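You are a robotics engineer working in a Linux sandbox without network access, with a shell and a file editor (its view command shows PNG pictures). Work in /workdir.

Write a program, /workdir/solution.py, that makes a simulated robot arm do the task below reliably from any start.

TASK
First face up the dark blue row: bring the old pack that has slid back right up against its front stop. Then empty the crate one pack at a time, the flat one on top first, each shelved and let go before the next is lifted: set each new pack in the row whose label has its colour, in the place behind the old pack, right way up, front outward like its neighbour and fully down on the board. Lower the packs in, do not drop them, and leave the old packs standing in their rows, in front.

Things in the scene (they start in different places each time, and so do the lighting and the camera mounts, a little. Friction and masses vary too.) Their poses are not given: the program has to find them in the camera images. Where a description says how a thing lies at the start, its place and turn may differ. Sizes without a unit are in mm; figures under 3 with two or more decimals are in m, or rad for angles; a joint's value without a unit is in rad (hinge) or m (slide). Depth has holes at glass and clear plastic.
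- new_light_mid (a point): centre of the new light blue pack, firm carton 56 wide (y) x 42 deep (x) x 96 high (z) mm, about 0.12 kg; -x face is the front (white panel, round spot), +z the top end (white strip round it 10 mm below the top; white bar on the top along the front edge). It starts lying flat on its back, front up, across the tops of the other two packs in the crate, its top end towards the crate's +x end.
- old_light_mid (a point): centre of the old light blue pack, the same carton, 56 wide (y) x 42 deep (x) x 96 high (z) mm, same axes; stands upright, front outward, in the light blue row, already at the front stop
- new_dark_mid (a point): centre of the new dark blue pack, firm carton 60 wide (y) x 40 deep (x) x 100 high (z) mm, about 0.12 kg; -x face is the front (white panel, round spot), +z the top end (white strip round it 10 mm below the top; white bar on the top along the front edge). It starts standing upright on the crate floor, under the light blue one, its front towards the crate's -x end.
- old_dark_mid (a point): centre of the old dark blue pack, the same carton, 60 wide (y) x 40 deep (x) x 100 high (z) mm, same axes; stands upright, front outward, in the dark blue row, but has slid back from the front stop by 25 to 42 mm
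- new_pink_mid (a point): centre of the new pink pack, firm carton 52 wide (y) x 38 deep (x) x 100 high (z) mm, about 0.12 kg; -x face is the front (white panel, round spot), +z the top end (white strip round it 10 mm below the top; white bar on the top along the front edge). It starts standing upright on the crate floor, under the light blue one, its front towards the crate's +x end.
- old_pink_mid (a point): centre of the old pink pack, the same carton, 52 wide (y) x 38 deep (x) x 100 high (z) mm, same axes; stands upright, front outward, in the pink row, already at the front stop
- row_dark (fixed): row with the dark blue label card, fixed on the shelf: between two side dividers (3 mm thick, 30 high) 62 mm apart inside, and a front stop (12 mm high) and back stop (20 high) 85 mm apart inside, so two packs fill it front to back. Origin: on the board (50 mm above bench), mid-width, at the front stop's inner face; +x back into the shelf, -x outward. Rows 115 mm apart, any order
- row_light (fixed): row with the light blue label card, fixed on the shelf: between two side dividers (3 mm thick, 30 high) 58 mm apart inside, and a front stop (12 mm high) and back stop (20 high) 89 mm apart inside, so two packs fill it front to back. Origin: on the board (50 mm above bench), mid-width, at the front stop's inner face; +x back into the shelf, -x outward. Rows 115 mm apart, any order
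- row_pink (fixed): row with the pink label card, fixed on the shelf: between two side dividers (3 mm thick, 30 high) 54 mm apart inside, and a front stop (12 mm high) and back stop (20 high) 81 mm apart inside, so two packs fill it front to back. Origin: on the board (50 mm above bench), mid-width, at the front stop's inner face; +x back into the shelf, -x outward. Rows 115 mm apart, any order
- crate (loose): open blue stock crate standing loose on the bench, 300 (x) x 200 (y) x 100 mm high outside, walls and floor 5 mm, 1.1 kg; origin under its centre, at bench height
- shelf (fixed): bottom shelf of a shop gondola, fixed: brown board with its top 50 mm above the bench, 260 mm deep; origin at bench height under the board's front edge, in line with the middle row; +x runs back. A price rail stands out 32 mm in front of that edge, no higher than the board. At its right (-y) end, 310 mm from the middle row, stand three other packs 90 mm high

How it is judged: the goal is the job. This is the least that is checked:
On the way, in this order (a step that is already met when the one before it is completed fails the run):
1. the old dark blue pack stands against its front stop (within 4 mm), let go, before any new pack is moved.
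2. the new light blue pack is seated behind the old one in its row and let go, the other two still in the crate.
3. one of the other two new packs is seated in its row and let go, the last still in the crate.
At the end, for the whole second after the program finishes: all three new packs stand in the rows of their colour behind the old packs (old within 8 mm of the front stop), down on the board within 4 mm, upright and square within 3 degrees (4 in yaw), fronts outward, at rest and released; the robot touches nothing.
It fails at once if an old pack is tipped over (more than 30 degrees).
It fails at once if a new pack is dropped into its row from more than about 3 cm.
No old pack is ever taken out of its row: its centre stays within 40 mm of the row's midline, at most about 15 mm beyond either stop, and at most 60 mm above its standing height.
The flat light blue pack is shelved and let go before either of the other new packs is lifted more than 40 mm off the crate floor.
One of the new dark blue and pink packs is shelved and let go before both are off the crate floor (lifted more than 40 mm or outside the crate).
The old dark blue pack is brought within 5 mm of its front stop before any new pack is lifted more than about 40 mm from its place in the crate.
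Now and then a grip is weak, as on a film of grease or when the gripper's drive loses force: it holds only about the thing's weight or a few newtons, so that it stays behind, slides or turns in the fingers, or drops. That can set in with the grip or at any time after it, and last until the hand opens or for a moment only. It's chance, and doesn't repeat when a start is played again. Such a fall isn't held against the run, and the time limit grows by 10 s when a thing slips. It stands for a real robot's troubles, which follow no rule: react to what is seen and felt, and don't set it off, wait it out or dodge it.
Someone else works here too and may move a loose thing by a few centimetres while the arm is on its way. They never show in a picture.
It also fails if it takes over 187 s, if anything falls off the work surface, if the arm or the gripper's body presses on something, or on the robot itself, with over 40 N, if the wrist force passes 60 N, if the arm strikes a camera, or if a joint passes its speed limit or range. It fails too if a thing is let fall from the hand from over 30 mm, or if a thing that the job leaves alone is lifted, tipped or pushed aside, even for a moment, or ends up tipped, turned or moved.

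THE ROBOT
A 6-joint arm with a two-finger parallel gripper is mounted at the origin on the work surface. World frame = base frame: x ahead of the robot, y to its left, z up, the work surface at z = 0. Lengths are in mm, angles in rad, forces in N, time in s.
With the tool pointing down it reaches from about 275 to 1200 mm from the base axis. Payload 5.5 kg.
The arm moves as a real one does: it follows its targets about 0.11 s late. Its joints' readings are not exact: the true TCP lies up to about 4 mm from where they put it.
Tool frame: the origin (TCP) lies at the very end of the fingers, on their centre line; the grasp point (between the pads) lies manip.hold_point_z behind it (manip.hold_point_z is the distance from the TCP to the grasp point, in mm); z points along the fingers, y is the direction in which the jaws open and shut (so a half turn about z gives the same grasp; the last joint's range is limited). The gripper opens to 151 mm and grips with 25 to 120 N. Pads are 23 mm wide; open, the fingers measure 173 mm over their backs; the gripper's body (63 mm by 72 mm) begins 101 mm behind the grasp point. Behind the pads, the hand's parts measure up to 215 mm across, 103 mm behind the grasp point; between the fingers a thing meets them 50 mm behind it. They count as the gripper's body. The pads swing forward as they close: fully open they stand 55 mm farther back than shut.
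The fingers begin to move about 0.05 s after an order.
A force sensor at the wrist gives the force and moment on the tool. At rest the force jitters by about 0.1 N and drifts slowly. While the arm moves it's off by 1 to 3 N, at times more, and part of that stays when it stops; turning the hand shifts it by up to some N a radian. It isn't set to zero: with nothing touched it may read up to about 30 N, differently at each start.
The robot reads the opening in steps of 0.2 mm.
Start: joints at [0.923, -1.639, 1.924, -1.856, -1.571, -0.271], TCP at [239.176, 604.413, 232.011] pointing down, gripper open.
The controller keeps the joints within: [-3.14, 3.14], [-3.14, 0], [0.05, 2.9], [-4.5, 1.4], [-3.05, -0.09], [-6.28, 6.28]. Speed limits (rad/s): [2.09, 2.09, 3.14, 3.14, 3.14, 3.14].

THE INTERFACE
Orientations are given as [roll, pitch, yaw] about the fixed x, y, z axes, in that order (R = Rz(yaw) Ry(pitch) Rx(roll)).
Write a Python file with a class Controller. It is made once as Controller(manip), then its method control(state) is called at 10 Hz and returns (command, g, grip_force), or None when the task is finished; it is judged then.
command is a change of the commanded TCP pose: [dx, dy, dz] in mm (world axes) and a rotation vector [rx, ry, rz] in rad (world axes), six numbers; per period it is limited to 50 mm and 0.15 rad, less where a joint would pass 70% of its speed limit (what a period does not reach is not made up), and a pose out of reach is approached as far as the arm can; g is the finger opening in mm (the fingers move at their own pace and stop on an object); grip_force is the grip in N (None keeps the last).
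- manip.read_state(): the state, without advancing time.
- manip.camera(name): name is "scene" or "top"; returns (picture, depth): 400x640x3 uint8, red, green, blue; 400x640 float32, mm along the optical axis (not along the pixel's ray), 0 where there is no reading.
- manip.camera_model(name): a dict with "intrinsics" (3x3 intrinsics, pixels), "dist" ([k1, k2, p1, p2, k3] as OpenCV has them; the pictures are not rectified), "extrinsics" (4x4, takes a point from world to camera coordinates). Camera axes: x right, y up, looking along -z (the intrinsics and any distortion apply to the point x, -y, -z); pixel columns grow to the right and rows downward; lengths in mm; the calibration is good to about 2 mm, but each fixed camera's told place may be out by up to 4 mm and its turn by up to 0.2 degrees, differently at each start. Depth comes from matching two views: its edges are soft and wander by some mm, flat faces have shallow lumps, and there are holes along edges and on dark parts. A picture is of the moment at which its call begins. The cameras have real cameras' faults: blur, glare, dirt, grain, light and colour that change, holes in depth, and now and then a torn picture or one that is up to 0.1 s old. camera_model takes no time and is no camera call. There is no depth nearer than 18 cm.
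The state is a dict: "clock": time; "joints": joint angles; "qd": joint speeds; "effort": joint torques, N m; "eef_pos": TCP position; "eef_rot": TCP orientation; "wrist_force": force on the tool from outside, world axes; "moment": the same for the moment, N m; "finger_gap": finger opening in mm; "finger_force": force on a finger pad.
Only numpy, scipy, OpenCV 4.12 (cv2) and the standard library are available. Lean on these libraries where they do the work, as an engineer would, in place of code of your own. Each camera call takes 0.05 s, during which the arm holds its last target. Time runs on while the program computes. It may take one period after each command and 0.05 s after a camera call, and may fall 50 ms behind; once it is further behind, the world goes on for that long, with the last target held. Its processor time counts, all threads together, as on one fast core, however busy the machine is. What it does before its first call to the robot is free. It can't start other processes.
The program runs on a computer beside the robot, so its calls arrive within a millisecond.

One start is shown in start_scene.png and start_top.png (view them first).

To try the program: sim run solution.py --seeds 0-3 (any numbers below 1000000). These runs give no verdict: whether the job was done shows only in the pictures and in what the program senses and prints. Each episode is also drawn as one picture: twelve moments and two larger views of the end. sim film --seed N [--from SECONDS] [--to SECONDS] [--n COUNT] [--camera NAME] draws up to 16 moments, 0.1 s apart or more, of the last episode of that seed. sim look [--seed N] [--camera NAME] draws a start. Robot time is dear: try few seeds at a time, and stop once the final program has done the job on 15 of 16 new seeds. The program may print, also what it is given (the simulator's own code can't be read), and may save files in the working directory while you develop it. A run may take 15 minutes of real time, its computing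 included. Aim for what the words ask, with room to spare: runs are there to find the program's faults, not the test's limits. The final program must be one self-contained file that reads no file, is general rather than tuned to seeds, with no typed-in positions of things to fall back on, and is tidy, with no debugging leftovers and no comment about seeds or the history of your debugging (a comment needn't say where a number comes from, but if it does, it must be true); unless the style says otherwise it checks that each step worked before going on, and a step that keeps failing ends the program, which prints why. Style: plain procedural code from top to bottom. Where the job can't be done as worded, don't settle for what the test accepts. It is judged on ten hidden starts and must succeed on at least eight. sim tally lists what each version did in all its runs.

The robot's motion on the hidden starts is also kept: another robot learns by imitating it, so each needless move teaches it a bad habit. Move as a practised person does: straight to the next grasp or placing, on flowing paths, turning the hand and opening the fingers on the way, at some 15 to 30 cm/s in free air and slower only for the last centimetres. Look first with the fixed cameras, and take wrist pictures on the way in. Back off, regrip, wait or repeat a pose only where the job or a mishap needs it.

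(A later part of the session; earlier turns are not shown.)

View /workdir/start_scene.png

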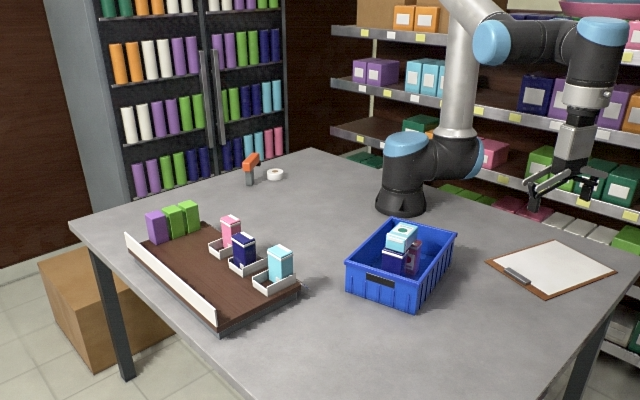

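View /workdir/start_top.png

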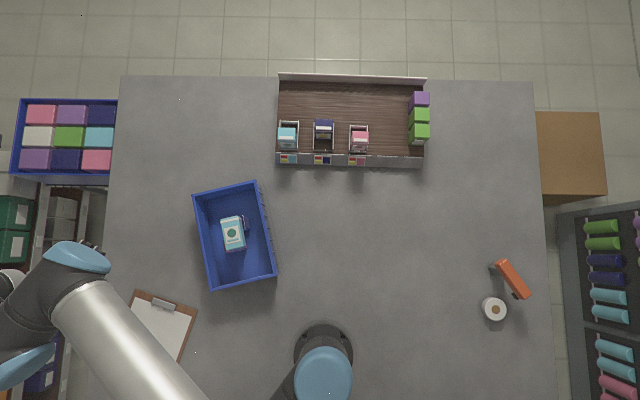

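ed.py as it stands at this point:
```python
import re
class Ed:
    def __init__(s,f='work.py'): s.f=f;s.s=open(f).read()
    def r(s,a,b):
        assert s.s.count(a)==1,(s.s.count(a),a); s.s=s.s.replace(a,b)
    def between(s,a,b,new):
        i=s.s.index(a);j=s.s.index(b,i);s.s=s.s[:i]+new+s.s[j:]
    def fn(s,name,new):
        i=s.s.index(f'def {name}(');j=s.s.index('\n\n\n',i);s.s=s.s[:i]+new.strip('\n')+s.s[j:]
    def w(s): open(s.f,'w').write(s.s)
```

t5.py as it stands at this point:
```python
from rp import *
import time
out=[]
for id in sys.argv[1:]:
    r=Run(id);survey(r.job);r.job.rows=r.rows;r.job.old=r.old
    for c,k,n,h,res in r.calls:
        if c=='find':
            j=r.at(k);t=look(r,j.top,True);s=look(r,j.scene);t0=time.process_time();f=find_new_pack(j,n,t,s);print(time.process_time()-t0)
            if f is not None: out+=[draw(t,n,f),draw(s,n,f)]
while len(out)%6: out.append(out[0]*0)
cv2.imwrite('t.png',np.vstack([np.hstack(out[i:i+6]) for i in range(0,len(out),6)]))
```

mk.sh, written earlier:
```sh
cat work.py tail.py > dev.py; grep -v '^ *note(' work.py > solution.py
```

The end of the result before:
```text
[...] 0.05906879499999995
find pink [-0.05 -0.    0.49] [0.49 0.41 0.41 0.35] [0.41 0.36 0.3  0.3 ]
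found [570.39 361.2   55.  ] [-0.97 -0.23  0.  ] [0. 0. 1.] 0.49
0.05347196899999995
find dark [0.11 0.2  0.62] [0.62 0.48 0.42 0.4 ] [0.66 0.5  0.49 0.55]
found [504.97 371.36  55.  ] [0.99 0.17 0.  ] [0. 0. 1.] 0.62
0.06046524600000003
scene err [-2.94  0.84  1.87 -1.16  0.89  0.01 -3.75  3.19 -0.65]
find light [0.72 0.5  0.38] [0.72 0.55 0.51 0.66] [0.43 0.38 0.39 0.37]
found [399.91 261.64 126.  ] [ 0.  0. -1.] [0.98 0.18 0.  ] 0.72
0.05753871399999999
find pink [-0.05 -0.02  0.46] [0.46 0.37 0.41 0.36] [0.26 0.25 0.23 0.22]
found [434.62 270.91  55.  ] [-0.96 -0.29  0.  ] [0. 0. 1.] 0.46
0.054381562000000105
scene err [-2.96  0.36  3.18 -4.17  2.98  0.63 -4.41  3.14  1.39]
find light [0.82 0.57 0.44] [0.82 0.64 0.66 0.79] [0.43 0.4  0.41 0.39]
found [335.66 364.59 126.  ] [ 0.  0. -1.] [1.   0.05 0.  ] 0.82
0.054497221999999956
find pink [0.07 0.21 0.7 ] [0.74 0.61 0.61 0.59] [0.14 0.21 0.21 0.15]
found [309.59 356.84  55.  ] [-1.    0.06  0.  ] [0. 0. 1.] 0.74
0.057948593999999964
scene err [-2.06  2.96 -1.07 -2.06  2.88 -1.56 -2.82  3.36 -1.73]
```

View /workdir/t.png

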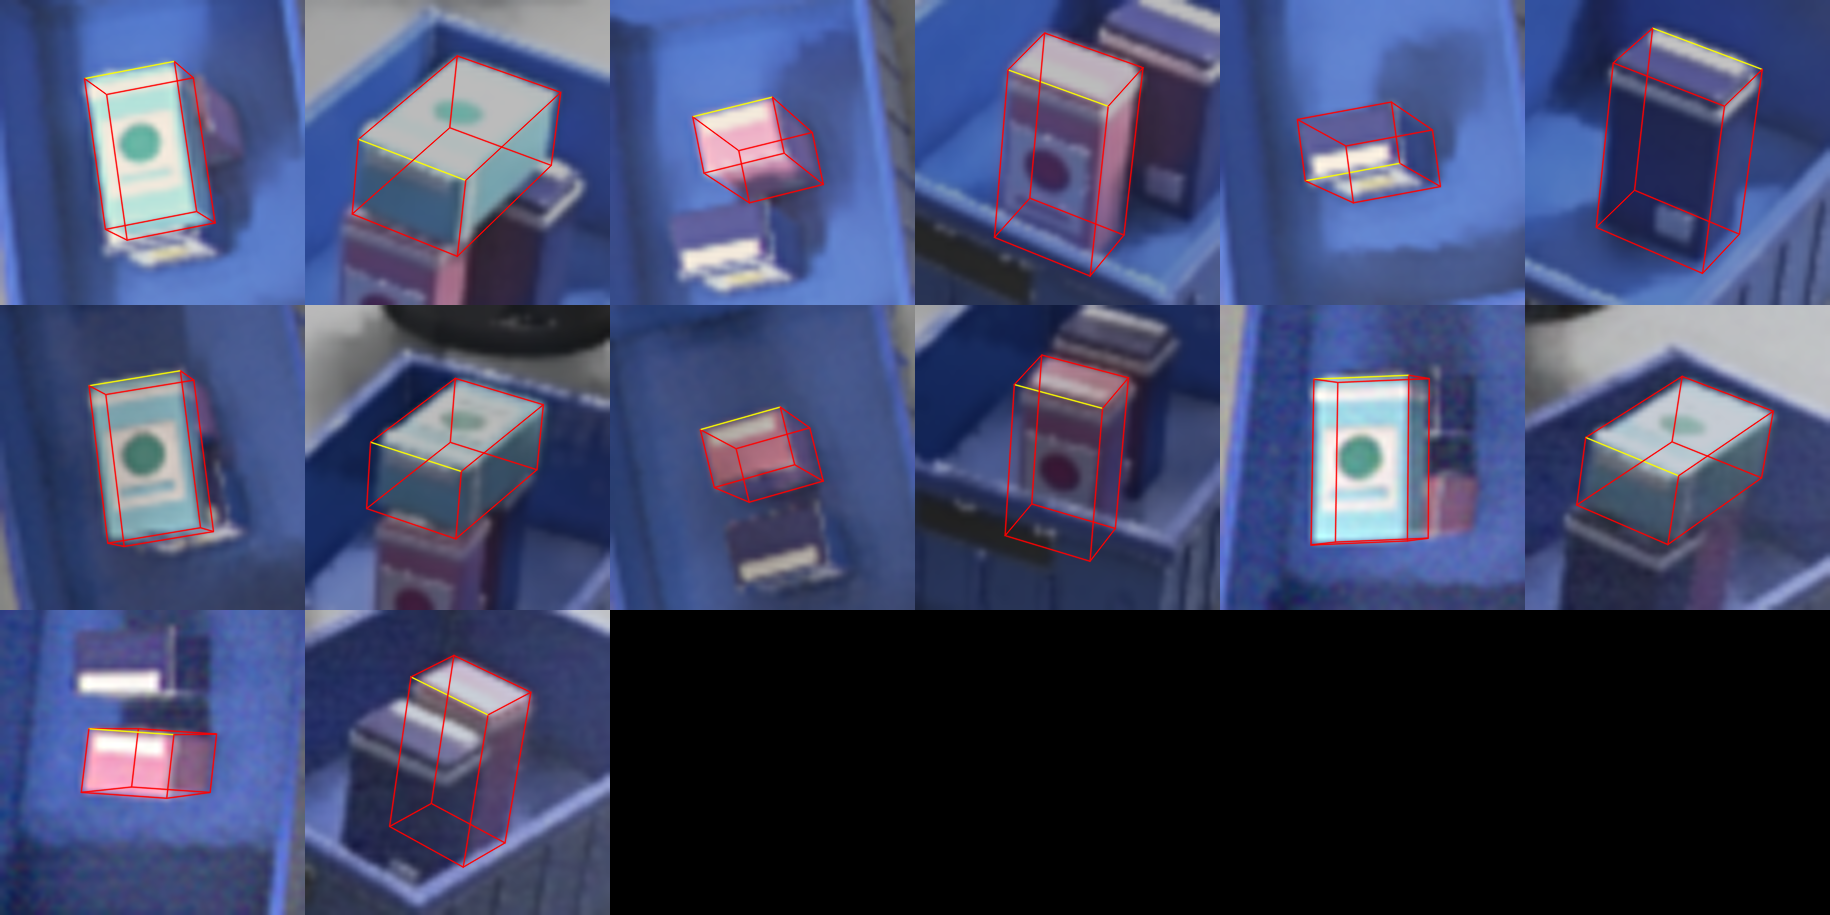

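```bash
cd /workdir; python3 - <<'E'
from ed import *
e=Ed()
e.r("facing[:, model.surface_face]\n","facing[:, model.surface_face] ** 2\n")
e.r('''    on_wall = (np''','''    for other in {"light", "pink"} - {name}:      # soft depth edges put a blue fringe round these
        mask &= cv2.dilate(likeness(top, other) * raised, np.ones((5, 5))) < .99
    on_wall = (np''')
e.r('''    for other in {"light", "pink"} - {name}:      # soft depth edges put a blue fringe round these
        mask &= cv2.dilate(likeness(top, other) * raised, np.ones((5, 5))) < .99
''','''    if name == "dark":                        # soft depth edges give the pink pack a blue fringe
        pink = cv2.erode(np.uint8(likeness(top, "pink") > .9), np.ones((3, 3)))
        mask &= cv2.dilate(pink, np.ones((9, 9))) == 0
''')
e.r('''            guesses.append(fit([top], name, best_of([top], name, slid_and_turned(start, Z, steps))[0]))
''','''            start, _ = best_of([top], name, slid_and_turned(start, Z, steps))
            guesses.append(fit([top], name, start, reach=16))
''')
e.r('''    points = cloud(top)
    outside =''','''    pink = to_local(job.crate, cloud(scene)[likeness(scene, "pink") > .9])
    pink = pink[np.all(np.abs(pink - [0, 0, 60]) < [130, 80, 45], axis=1)]
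    pink_in_front = np.count_nonzero(pink[:, 0] > 0) > max(len(pink) / 2, 40)
    job.order = ["light", "pink", "dark"] if pink_in_front else ["light", "dark", "pink"]
    note('crate', job.crate[:2, 3], np.count_nonzero(pink[:, 0] > 0), len(pink))
    points = cloud(top)
    outside =''')
e.r("shelved=[],","order=[], shelved=[],")
e.r('for name in ("light", "pink", "dark"):','for name in job.order:')
e.r("found[:3, 2], score)","found[:3, 2], score, 'crate', job.crate[:2, 3])")
e.r("note('lean', difference(found, leaning))","note('lean', difference(found, leaning), quiet=close_to(found, leaning, np.inf, .15))")
e.w()
E
export OPENBLAS_NUM_THREADS=1; python3 t5.py 296971 297617 333936 305885 | grep -E '^(find|crate)'; sh mk.sh; rm data/i* data/r*; sim run dev.py --seeds 5-12 > o.txt 2>&1; cut -c1-150 o.txt | grep -vE 'scene err|printed|drawn|0.0 cpu'
```

```text
crate [540.31 385.4 ] 300 457
find light [0.76 0.45 0.38] [0.76 0.53 0.48 0.62] [0.39 0.43 0.42 0.39]
find pink [0.07 0.02 0.59] [0.59 0.48 0.48 0.43] [0.38 0.33 0.25 0.26]
find dark [0.14 0.2  0.65] [0.65 0.5  0.45 0.42] [0.67 0.49 0.48 0.55]
crate [406.07 271.55] 163 168
find light [0.79 0.47 0.47] [0.79 0.61 0.55 0.7 ] [0.41 0.36 0.38 0.38]
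find pink [0.24 0.02 0.58] [0.58 0.45 0.47 0.43] [0.3  0.3  0.24 0.23]
crate [337.35 365.58] 0 0
find light [0.86 0.58 0.54] [0.86 0.67 0.67 0.81] [0.43 0.41 0.41 0.4 ]
find pink [0.08 0.26 0.73] [0.75 0.6  0.6  0.57] [0.13 0.21 0.19 0.14]
crate [357.05 353.95] 312 374
seed 5: ran (40.93 s, 0.13 s of it while the program computed)
  peaks (forces smoothed over 0.04 s; joint_speed as a share of its limit): {'wrist_N': 18.43, 'joint_speed': 0.53}
    0.0 id 305885
    0.0 crate [357.05 353.95] 312 374
    3.2 in row dark [31.75 -0.   -0.5 ] 0.50
    5.0 grip -0.73 46.12
    6.3 touch [-3.44 -1.29] 2.15 59.27
    7.6 pull 32.30 -1.67 4.25 0.24
    7.8 in row dark [-0.75  0.    1.25] 0.38
    8.5 find light [0.74 0.47 0.34] [0.74 0.44 0.47 0.59] [0.47 0.45 0.44 0.44]
    8.5 found [353.39 341.24 126.  ] [ 0. -0. -1.] [ 1. -0.  0.] 0.74 crate [357.15 351.86]
    10.2 again light (array([0.25, 1.25, 0.  ]), array([0., 0., 0.])) 0.40 0.40
    11.5 grip -0.79 47.30
    13.6 hold light 0.48 0.48 turn deg 0.03
    13.6    shift [ 0.74 -0.03 -1.66]
    17.7 contact -3.76 [-0.33  1.25  3.71] [ 25.07 -71.9    0.  ]
    17.7 in row light [-0.75 -0.   -1.  ] 0.38
    18.4 find pink [0.27 0.21 0.64] [0.64 0.56 0.57 0.53] [0.47 0.42 0.32 0.33]
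    18.4 found [386.66 336.11  55.  ] [-1.  0.  0.] [0. 0. 1.] 0.64 crate [358.09 354.16]
    19.8 again pink (array([-2.25,  1.  ,  0.  ]), array([ 0.  ,  0.  , -0.05])) 0.49 0.49
    21.1 grip -0.85 47.23
    24.7 hold pink 0.47 0.47 turn deg -1.00
    24.7    shift [ 1.75 -0.09  0.32]
    28.2 contact 0.40 [-2.53  2.14 16.44] [-11.35 -12.01   0.  ]
    28.2 in row pink [-0.75  0.   -0.75] 0.37
    29.0 find dark [0.22 0.37 0.68] [0.68 0.43 0.43 0.37] [0.7  0.52 0.5  0.59]
    29.0 found [323.26 337.96  55.  ] [1.   0.04 0.  ] [0. 0. 1.] 0.68 crate [356.63 351.06]
    31.2 again dark (array([-3.25, -1.  ,  0.  ]), array([0.  , 0.  , 0.01])) 0.70 0.70
    32.4 grip -0.73 48.18
    35.1 hold dark 0.50 0.51 turn deg 0.87
    35.1    shift [ 0.24 -0.01 -0.4 ]
    38.7 contact -0.11 [-1.64  1.12 10.49] [ -0.26 -11.33   0.  ]
    38.7 in row dark [0.25 0.   0.25] 0.34
    39.2 >>>> all three packs are shelved
seed 6: ran (42.93 s, 0.12 s of it while the program computed)
  peaks (forces smoothed over 0.04 s; joint_speed as a share of its limit): {'wrist_N': 20.99, 'joint_speed': 0.36}
    0.0 id 333936
    0.0 crate [337.35 365.58] 0 0
    3.4 in row dark [27.75  0.    0.75] 0.36
    5.2 grip -0.73 47.02
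    6.5 touch [-1.54  0.56] 2.10 59.27
    7.6 pull 27.88 -0.83 2.54 0.13
    7.8 in row dark [-1.25  0.    1.  ] 0.27
    8.5 find light [0.84 0.57 0.49] [0.84 0.63 0.67 0.78] [0.45 0.43 0.4  0.42]
    8.5 found [335.6  364.57 126.  ] [ 0.  0. -1.] [1.   0.05 0.  ] 0.84 crate [339.13 364.69]
    10.5 again light (array([0.25, 1.25, 0.  ]), array([0.  , 0.  , 0.03])) 0.32 0.32
    11.8 grip -0.79 47.63
    14.8 hold light 0.45 0.46 turn deg 0.60
    14.8    shift [ 2.29 -0.04  4.54]
    18.6 contact -0.39 [-0.26  0.9   4.95] [-1.91 -8.32  0.  ]
    18.6 in row light [-5.25 -0.   -0.25] 0.25
    19.3 find dark [0.25 0.28 0.69] [0.69 0.47 0.47 0.44] [0.57 0.47 0.42 0.41]
    19.3 found [369.58 365.39  55.  ] [1.   0.03 0.  ] [0. 0. 1.] 0.69 crate [340.   365.86]
    21.8 again dark (array([-0.5,  0.5,  0. ]), array([0.  , 0.  , 0.03])) 0.59 0.59
    23.1 grip -0.97 48.90
    26.0 hold dark 0.39 0.41 turn deg -2.55
    26.0    shift [ 1.72 -0.03 -7.43]
    29.5 contact -0.11 [-3.18  1.24 10.44] [ 42.82 -10.2    0.  ]
    29.5 in row dark [ 1.5 -0.   0.5] 0.26
    30.3 find pink [0.02 0.22 0.75] [0.75 0.62 0.62 0.61] [0.27 0.28 0.26 0.22]
    30.3 found [309.48 356.85  55.  ] [-1.    0.06  0.  ] [0. 0. 1.] 0.75 crate [339.89 364.89]
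    32.4 again pink (array([-0.25,  3.75,  0.  ]), array([0., 0., 0.])) 0.34 0.34
    33.6 grip -0.85 47.76
    37.2 hold pink 0.47 0.48 turn deg -0.57
    37.2    shift [-0.47  0.    1.57]
    40.7 contact 1.74 [-4.55  1.91 20.08] [ -0.08 -17.27   0.  ]
    40.7 in row pink [-3.25 -0.    0.5 ] 0.26
    41.2 >>>> all three packs are shelved
seed 7: ran (46.04 s, 0.14 s of it while the program computed)
  peaks (forces smoothed over 0.04 s; joint_speed as a share of its limit): {'wrist_N': 19.67, 'joint_speed': 0.31}
    0.0 id 294270
    0.0 crate [423.18 408.28] 581 581
    4.3 in row dark [35.5   0.    0.25] 0.52
    6.1 grip -0.73 45.79
    7.1 touch [-2.43 -4.42] 1.99 59.03
    8.4 pull 34.30 -1.45 4.64 0.26
    8.6 in row dark [-1.25 -0.    0.  ] 0.32
    9.3 find light [0.85 0.58 0.55] [0.85 0.7  0.65 0.78] [0.7  0.67 0.65 0.64]
    9.3 found [418.6  405.41 126.  ] [ 0. -0. -1.] [ 0.99 -0.12  0.  ] 0.85 crate [420.23 407.16]
    12.2 again light (array([0.  , 0.75, 0.  ]), array([ 0.  ,  0.  , -0.01])) 0.43 0.43
    13.5 grip -0.79 47.16
    16.7 hold light 0.55 0.55 turn deg 1.09
    16.7    shift [-2.01  0.09  3.17]
    20.4 contact -0.68 [-2.32  1.49 12.45] [  5.16 -16.68   0.  ]
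    20.4 in row light [-1.   0.   0.5] 0.39
    21.1 find pink [-0.08  0.12  0.66] [0.66 0.53 0.53 0.49] [0.61 0.61 0.57 0.56]
    21.1 found [449.74 384.    55.  ] [-0.99  0.12  0.  ] [0. 0. 1.] 0.66 crate [421.32 406.08]
    23.7 again pink (array([-1.25,  0.75,  0.  ]), array([0.  , 0.  , 0.01])) 0.64 0.64
    25.0 grip -0.85 48.08
    28.6 hold pink 0.50 0.50 turn deg -0.23
    28.6    shift [-5.57  0.19  0.51]
    32.0 contact 0.94 [-1.18  1.51  9.08] [ 16.55 -30.83   0.  ]
    32.0 in row pink [-3.5  -0.   -2.75] 0.37
    32.8 find dark [0.08 0.21 0.67] [0.67 0.42 0.42 0.41] [0.58 0.38 0.35 0.43]
    32.8 found [385.53 397.39  55.  ] [ 0.96 -0.27  0.  ] [0. 0. 1.] 0.67 crate [420.27 404.02]
    35.1 again dark (array([ 0.25, -0.25,  0.  ]), array([ 0.  ,  0.  , -0.07])) 0.63 0.63
    36.3 grip -0.97 49.01
    40.2 hold dark 0.51 0.52 turn deg 1.46
    40.2    shift [ 3.92 -0.17 -4.9 ]
    43.8 contact -0.03 [-2.55  2.22  9.85] [ 26.58 -31.91   0.  ]
    43.8 in row dark [ 0.75 -0.   -0.25] 0.33
    44.3 >>>> all three packs are shelved
seed 8: ran (42.03 s, 0.12 s of it while the program computed)
  peaks (forces smoothed over 0.04 s; joint_speed as a share of its limit): {'wrist_N': 24.34, 'joint_speed': 0.33}
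    0.0 id 327929
    0.0 crate [349.2  340.07] 327 331
    3.5 in row dark [34.  0.  1.] 0.35
    5.3 grip -0.73 46.79
    6.5 touch [-1.78  0.43] 2.21 59.27
    7.8 pull 34.35 -1.28 4.82 0.26
    8.0 in row dark [-2.25  0.   -0.25] 0.34
    8.7 find light [0.85 0.58 0.54] [0.85 0.64 0.57 0.75] [0.5  0.47 0.44 0.46]
    8.7 found [351.46 324.29 126.  ] [ 0. -0. -1.] [ 0.98 -0.21  0.  ] 0.85 crate [347.9  340.42]
    10.5 again light (array([-1., -1.,  0.]), array([ 0.  , -0.  ,  0.03])) 0.62 0.62
    11.8 grip -0.79 47.58
    14.7 hold light 0.52 0.52 turn deg -0.30
    14.7    shift [-0.03 -0.    2.14]
    18.2 contact 1.55 [-1.63  1.56 12.27] [  3.97 -29.21   0.  ]
    18.2 in row light [-0.75 -0.    1.5 ] 0.33
    18.9 find pink [0.04 0.3  0.84] [0.84 0.69 0.69 0.67] [0.4  0.36 0.31 0.29]
    18.9 found [383.99 333.71  55.  ] [-0.99  0.16  0.  ] [0. 0. 1.] 0.84 crate [350.04 340.19]
    21.3 again pink (array([-1.,  1.,  0.]), array([ 0.  ,  0.  , -0.04])) 0.40 0.40
    22.6 grip -0.85 47.32
    26.1 hold pink 0.52 0.52 turn deg 0.57
    26.1    shift [0.49 0.02 2.38]
    29.7 contact 0.58 [-0.44  0.65  4.38] [45.6  10.79 -0.  ]
    29.7 in row pink [-3. -0.  0.] 0.32
    30.5 find dark [0.2  0.3  0.65] [0.65 0.39 0.4  0.36] [0.52 0.38 0.35 0.4 ]
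    30.5 found [315.06 331.16  55.  ] [ 0.97 -0.23  0.  ] [0. 0. 1.] 0.65 crate [350.46 338.81]
    32.3 again dark (array([-1.25, -0.5 ,  0.  ]), array([ 0.  ,  0.  , -0.06])) 0.52 0.52
    33.5 grip -0.97 49.08
    36.5 hold dark 0.49 0.49 turn deg 0.83
    36.5    shift [-0.07 -0.    0.6 ]
    39.8 contact 4.16 [-6.44  3.23 27.86] [16.14 -4.24  0.  ]
    39.8 in row dark [ 1.   -0.    0.75] 0.29
    40.3 >>>> all three packs are shelved
seed 9: ran (48.69 s, 0.19 s of it while the program computed)
  peaks (forces smoothed over 0.04 s; joint_speed as a share of its limit): {'wrist_N': 28.52, 'joint_speed': 0.55}
    0.0 id 305032
    0.0 crate [356.11 371.22] 0 56
    3.5 in row dark [36.5  0.   2. ] 0.47
    5.3 grip -0.73 44.17
    6.3 touch [-5.58 -7.43] 1.85 59.27
    7.6 pull 35.56 -1.00 4.45 0.37
    7.8 in row dark [-2.5  -0.   -1.75] 0.30
    8.5 find light [0.08 0.2  0.18 0.41 0.23 0.19] [0.41 0.35 0.36 0.42] [0.33 0.34 0.37 0.36]
    8.5 found [354.6  351.57 126.  ] [-0.  0.  1.] [1.   0.05 0.  ] 0.42 crate [355.49 364.29]
    10.6 again light (array([-0.5, -2.5,  0. ]), array([-0.  ,  0.  ,  0.01])) 0.19 0.19
    11.8 grip -1.03 47.46
    15.2 hold light 0.34 0.32 turn deg -1.33
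    15.2    shift [ 5.56  0.18 -3.33]
    18.8 contact 0.27 [-1.27  3.22 15.48] [-17.24  12.62   0.  ]
    18.8 in row light [-4.75 -0.    0.  ] 0.28
    19.5 find dark [0.21 0.31 0.58] [0.58 0.38 0.37 0.36] [0.4  0.3  0.27 0.32]
    19.5 found [386.13 350.55  55.  ] [ 0.99 -0.1   0.  ] [0. 0. 1.] 0.58 crate [355.87 365.12]
    22.0 again dark (array([-4.  , -4.25,  0.  ]), array([0.  , 0.  , 0.04])) 0.40 0.40
    23.3 grip -0.73 47.79
    26.3 hold dark 0.50 0.50 turn deg 0.93
    26.3    shift [1.43 0.06 0.81]
    29.7 contact 1.15 [-2.33  0.99 12.7 ] [11.6  18.78 -0.  ]
    29.7 in row dark [1.5 0.  0. ] 0.34
    30.5 find pink [-0.13  0.03  0.25] [0.25 0.26 0.26 0.25] [0.33 0.32 0.21 0.2 ]
    30.5 lean (array([10.99,  2.44,  1.55]), array([ 0.05, -0.22, -0.  ]))
    33.6 find pink [-0.04  0.22  0.32] [0.22 0.16 0.17 0.22 0.32 0.3  0.3  0.28] [-0.14 -0.08 -0.17 -0.18  0.33  0.32  0.23  0.2 ]
    36.4 find pink [-0.08  0.16  0.61] [0.61 0.5  0.5  0.47] [0.17 0.21 0.1  0.07]
    36.4 lean (array([12.65,  1.33,  1.54]), array([ 0.03, -0.26,  0.  ]))
    36.4 found [321.22 353.16  55.88] [-1.    0.03 -0.  ] [-0.   -0.02  1.  ] 0.65 crate [354.33 364.3 ]
    36.4 cpu 0.19
    38.0 again pink (array([-2.5, -3.5,  0. ]), array([ 0.,  0., -0.])) 0.35 0.35
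    39.2 grip -0.85 47.10
    43.0 hold pink 0.50 0.50 turn deg -1.56
    43.0    shift [ 6.5   0.34 -0.33]
    46.4 contact 1.12 [-0.88  1.92 10.63] [-18.15 -35.64   0.  ]
    46.4 in row pink [-0.75  0.    1.  ] 0.29
    47.0 >>>> all three packs are shelved
seed 10: ran (42.24 s, 0.14 s of it while the program computed)
  peaks (forces smoothed over 0.04 s; joint_speed as a share of its limit): {'wrist_N': 16.23, 'joint_speed': 0.46}
    0.0 id 332587
    0.0 crate [517.77 363.07] 7 166
    3.6 in row dark [26.25 -0.   -0.25] 0.51
    5.4 grip -0.73 46.28
    6.6 touch [-1.25 -3.47] 2.22 59.27
    7.8 pull 26.64 -1.56 5.86 0.24
    8.0 in row dark [ 0.5  -0.   -0.75] 0.30
    8.7 find light [0.83 0.58 0.45] [0.83 0.63 0.58 0.76] [0.48 0.47 0.46 0.44]
    8.7 found [510.49 349.35 126.  ] [ 0.  0. -1.] [1.   0.04 0.  ] 0.83 crate [519.06 363.78]
    10.5 again light (array([-1.,  0.,  0.]), array([0.  , 0.  , 0.02])) 0.37 0.37
    11.7 grip -0.79 47.79
    14.5 hold light 0.47 0.47 turn deg -0.20
    14.5    shift [-0.75  0.05  1.58]
    18.2 contact -0.15 [-0.96  0.68 11.25] [-24.72  -2.15   0.  ]
    18.2 in row light [-1. -0.  0.] 0.33
    18.9 find dark [0.2  0.22 0.66] [0.66 0.48 0.44 0.4 ] [0.66 0.47 0.42 0.5 ]
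    18.9 found [542.46 362.24  55.  ] [1.   0.02 0.  ] [0. 0. 1.] 0.66 crate [517.89 362.25]
    21.2 again dark (array([-2.5 ,  0.25,  0.  ]), array([ 0.,  0., -0.])) 0.64 0.64
    22.5 grip -0.97 48.65
    25.3 hold dark 0.42 0.43 turn deg -0.11
    25.3    shift [ 0.07 -0.    0.03]
    28.8 contact 0.29 [-1.3   0.36 12.43] [-18.69  22.97   0.  ]
    28.8 in row dark [ 1. -0. -1.] 0.31
    29.6 find pink [-0.06  0.12  0.7 ] [0.7  0.55 0.57 0.52] [0.42 0.44 0.34 0.32]
    29.6 found [478.84 346.04  55.  ] [-0.99 -0.1   0.  ] [0. 0. 1.] 0.70 crate [518.17 362.41]
    31.6 again pink (array([-1.75, -0.25,  0.  ]), array([0.  , 0.  , 0.02])) 0.51 0.51
    32.8 grip -0.85 47.66
    36.3 hold pink 0.44 0.45 turn deg 0.23
    36.3    shift [-3.49  0.25 -0.74]
    40.0 contact -0.53 [-3.06  0.74 15.24] [ 10.05 -26.46   0.  ]
    40.0 in row pink [ 0.25  0.   -1.75] 0.34
    40.5 >>>> all three packs are shelved
seed 11: ran (49.91 s, 0.16 s of it while the program computed)
  peaks (forces smoothed over 0.04 s; joint_speed as a share of its limit): {'wrist_N': 20.69, 'joint_speed': 0.56}
    0.0 id 303984
    0.0 crate [329.43 378.43] 120 120
    4.3 in row dark [39.25 -0.    1.25] 0.32
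    6.1 grip -0.73 46.64
    7.2 touch [-2.35 -0.24] 2.11 59.27
    8.5 pull 38.60 -0.54 4.29 0.22
    8.7 in row dark [-2.   0.   0.5] 0.18
    9.4 find light [0.03 0.2  0.17 0.38 0.19 0.08] [0.38 0.17 0.18 0.28] [0.41 0.39 0.4  0.4 ]
    9.7 find light [0.47 0.19 0.17] [0.47 0.19 0.26 0.36] [0.4  0.37 0.38 0.39]
    9.7 found [329.23 367.6  126.  ] [ 0.  0. -1.] [0.96 0.27 0.  ] 0.47 crate [333.34 374.64]
    9.7 cpu 0.16
    13.0 again light (array([-4., -2.,  0.]), array([-0., -0., -0.])) 0.08 0.08
    14.2 grip -0.79 47.31
    17.1 hold light 0.40 0.46 turn deg 6.34
    17.1    shift [ 1.96 -0.15  3.03]
    17.1 >>>> the light pack has shifted in the fingers
    17.7 hold light 0.39 0.42 turn deg -1.56
    17.7    shift [-0.91  0.07 -0.19]
    21.4 contact -0.80 [-4.5   1.48 12.49] [16.17  2.43 -0.  ]
    21.4 in row light [ 0.    0.   -1.25] 0.29
    22.1 find pink [-0.1   0.08  0.58] [0.58 0.45 0.46 0.41] [0.36 0.35 0.27 0.25]
    22.1 found [366.25 368.84  55.  ] [-0.98 -0.17  0.  ] [0. 0. 1.] 0.58 crate [333.09 375.56]
    24.4 again pink (array([-1.75,  1.25,  0.  ]), array([0.  , 0.  , 0.09])) 0.45 0.45
    25.7 grip -0.85 47.22
    29.2 hold pink 0.41 0.42 turn deg 0.61
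    29.2    shift [-5.32  0.46 -0.78]
    32.8 contact -0.69 [-2.46  2.76 17.16] [ -4.69 -11.39   0.  ]
    32.8 in row pink [-4.  0. 30.] 0.23
    32.8 >>>> the pack will not go down into its row
    33.1 >>>> shelving pink: the hand has met something
    37.2 find pink [ 0.02 -0.    0.45] [0.45 0.35 0.34 0.27] [0.38 0.39 0.38 0.33]
    37.2 found [ 573.31 -211.82  100.  ] [ 1.   -0.07  0.  ] [0. 0. 1.] 0.45 crate [331.48 375.07]
    37.2 find dark [0.14 0.17 0.58] [0.58 0.38 0.37 0.36] [0.63 0.48 0.48 0.56]
    37.2 found [301.16 352.34  55.  ] [0.98 0.19 0.  ] [0. 0. 1.] 0.58 crate [331.66 374.85]
    37.2 cpu 0.25
    39.2 again dark (array([-1.75, -0.25,  0.  ]), array([0.  , 0.  , 0.03])) 0.66 0.66
    40.4 grip -0.97 48.96
    44.2 hold dark 0.44 0.44 turn deg 0.88
    44.2    shift [ 5.85 -0.44  1.51]
    47.7 contact 1.66 [-2.74  3.67 18.92] [-7.01 15.63  0.  ]
    47.7 in row dark [0.  0.  0.5] 0.19
    48.2 >>>> all three packs are shelved
seed 12: ran (46.2 s, 0.15 s of it while the program computed)
  peaks (forces smoothed over 0.04 s; joint_speed as a share of its limit): {'wrist_N': 30.81, 'joint_speed': 0.5}
    0.0 id 316574
    0.0 crate [425.24 370.31] 0 0
    3.2 in row dark [38.5 -0.   1.5] 0.49
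    5.0 grip -0.73 44.81
    6.1 touch [-2.53 -4.86] 2.34 59.51
    8.1 pull 38.44 -7.49 0.80 0.15
    8.3 in row dark [-6.25 -0.   -0.25] 0.35
    8.3 >>>> facing up: the old dark pack has not come firmly against its stop
    9.6 grip -0.73 47.06
    10.7 touch [-0.95  1.06] 2.02 59.27
    10.9 pull 0.00 -1.76 3.42 0.26
    11.2 in row dark [-4.5  -0.   -0.75] 0.32
    11.9 find light [0.56 0.45 0.49] [0.56 0.73 0.65 0.54 0.46 0.4  0.42 0.5  0.49 0.48 0.47 0.51] [0.45 0.48 0.46 0.47 0.29 0.34 0.33 0.29 0.05 0.08 
    11.9 found [418.01 365.06 126.  ] [-0. -0. -1.] [ 0.97  0.23 -0.  ] 0.73 crate [426.78 367.15]
    13.5 again light (array([1.25, 1.  , 0.  ]), array([0.  , 0.  , 0.03])) 0.17 0.17
    14.8 grip -0.79 47.77
    17.8 hold light 0.48 0.48 turn deg 0.53
    17.8    shift [-1.46  0.08  1.88]
    21.4 contact 0.48 [-1.41  1.15  6.22] [41.52 -3.98  0.  ]
    21.4 in row light [-2.25 -0.    0.25] 0.25
    22.1 find dark [0.19 0.14 0.57] [0.57 0.37 0.35 0.35] [0.47 0.32 0.25 0.32]
    22.1 lean (array([-8.01,  2.  ,  0.18]), array([0.04, 0.16, 0.  ]))
    22.1 found [457.61 357.52  55.  ] [1.   0.09 0.  ] [0. 0. 1.] 0.57 crate [425.28 368.98]
    24.4 again dark (array([-1.25, -1.75,  0.  ]), array([0.  , 0.  , 0.02])) 0.51 0.51
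    25.6 grip -0.97 48.75
    28.1 hold dark 0.42 0.43 turn deg 0.52
    28.1    shift [-1.75  0.1  -0.45]
    30.7 contact 19.72 [-3.2  -0.21  9.85] [44.42 14.48 -0.  ]
    32.4 contact -0.31 [-8.25 -0.26 22.68] [12.19  5.26 -0.  ]
    32.4 in row dark [-2.  0. -1.] 0.26
    33.1 find pink [-0.05  0.16  0.63] [0.64 0.53 0.53 0.51] [0.43 0.43 0.39 0.33]
    33.1 found [390.58 345.81  55.  ] [-0.99 -0.15  0.  ] [0. 0. 1.] 0.64 crate [426.96 368.03]
    35.0 again pink (array([-1.75, -1.25,  0.  ]), array([0.  , 0.  , 0.04])) 0.45 0.45
    36.2 grip -0.85 47.39
    39.7 hold pink 0.41 0.42 turn deg -1.48
    39.7    shift [-1.97  0.13 -0.58]
    42.4 contact 19.47 [-2.37  0.25 11.98] [26.93  1.53 -0.  ]
    44.0 contact -0.22 [-1.83  1.58 10.33] [ -0.47 -27.48   0.  ]
    44.0 in row pink [-0.5 -0.  -0.5] 0.28
    44.5 >>>> all three packs are shelved
8 run
```

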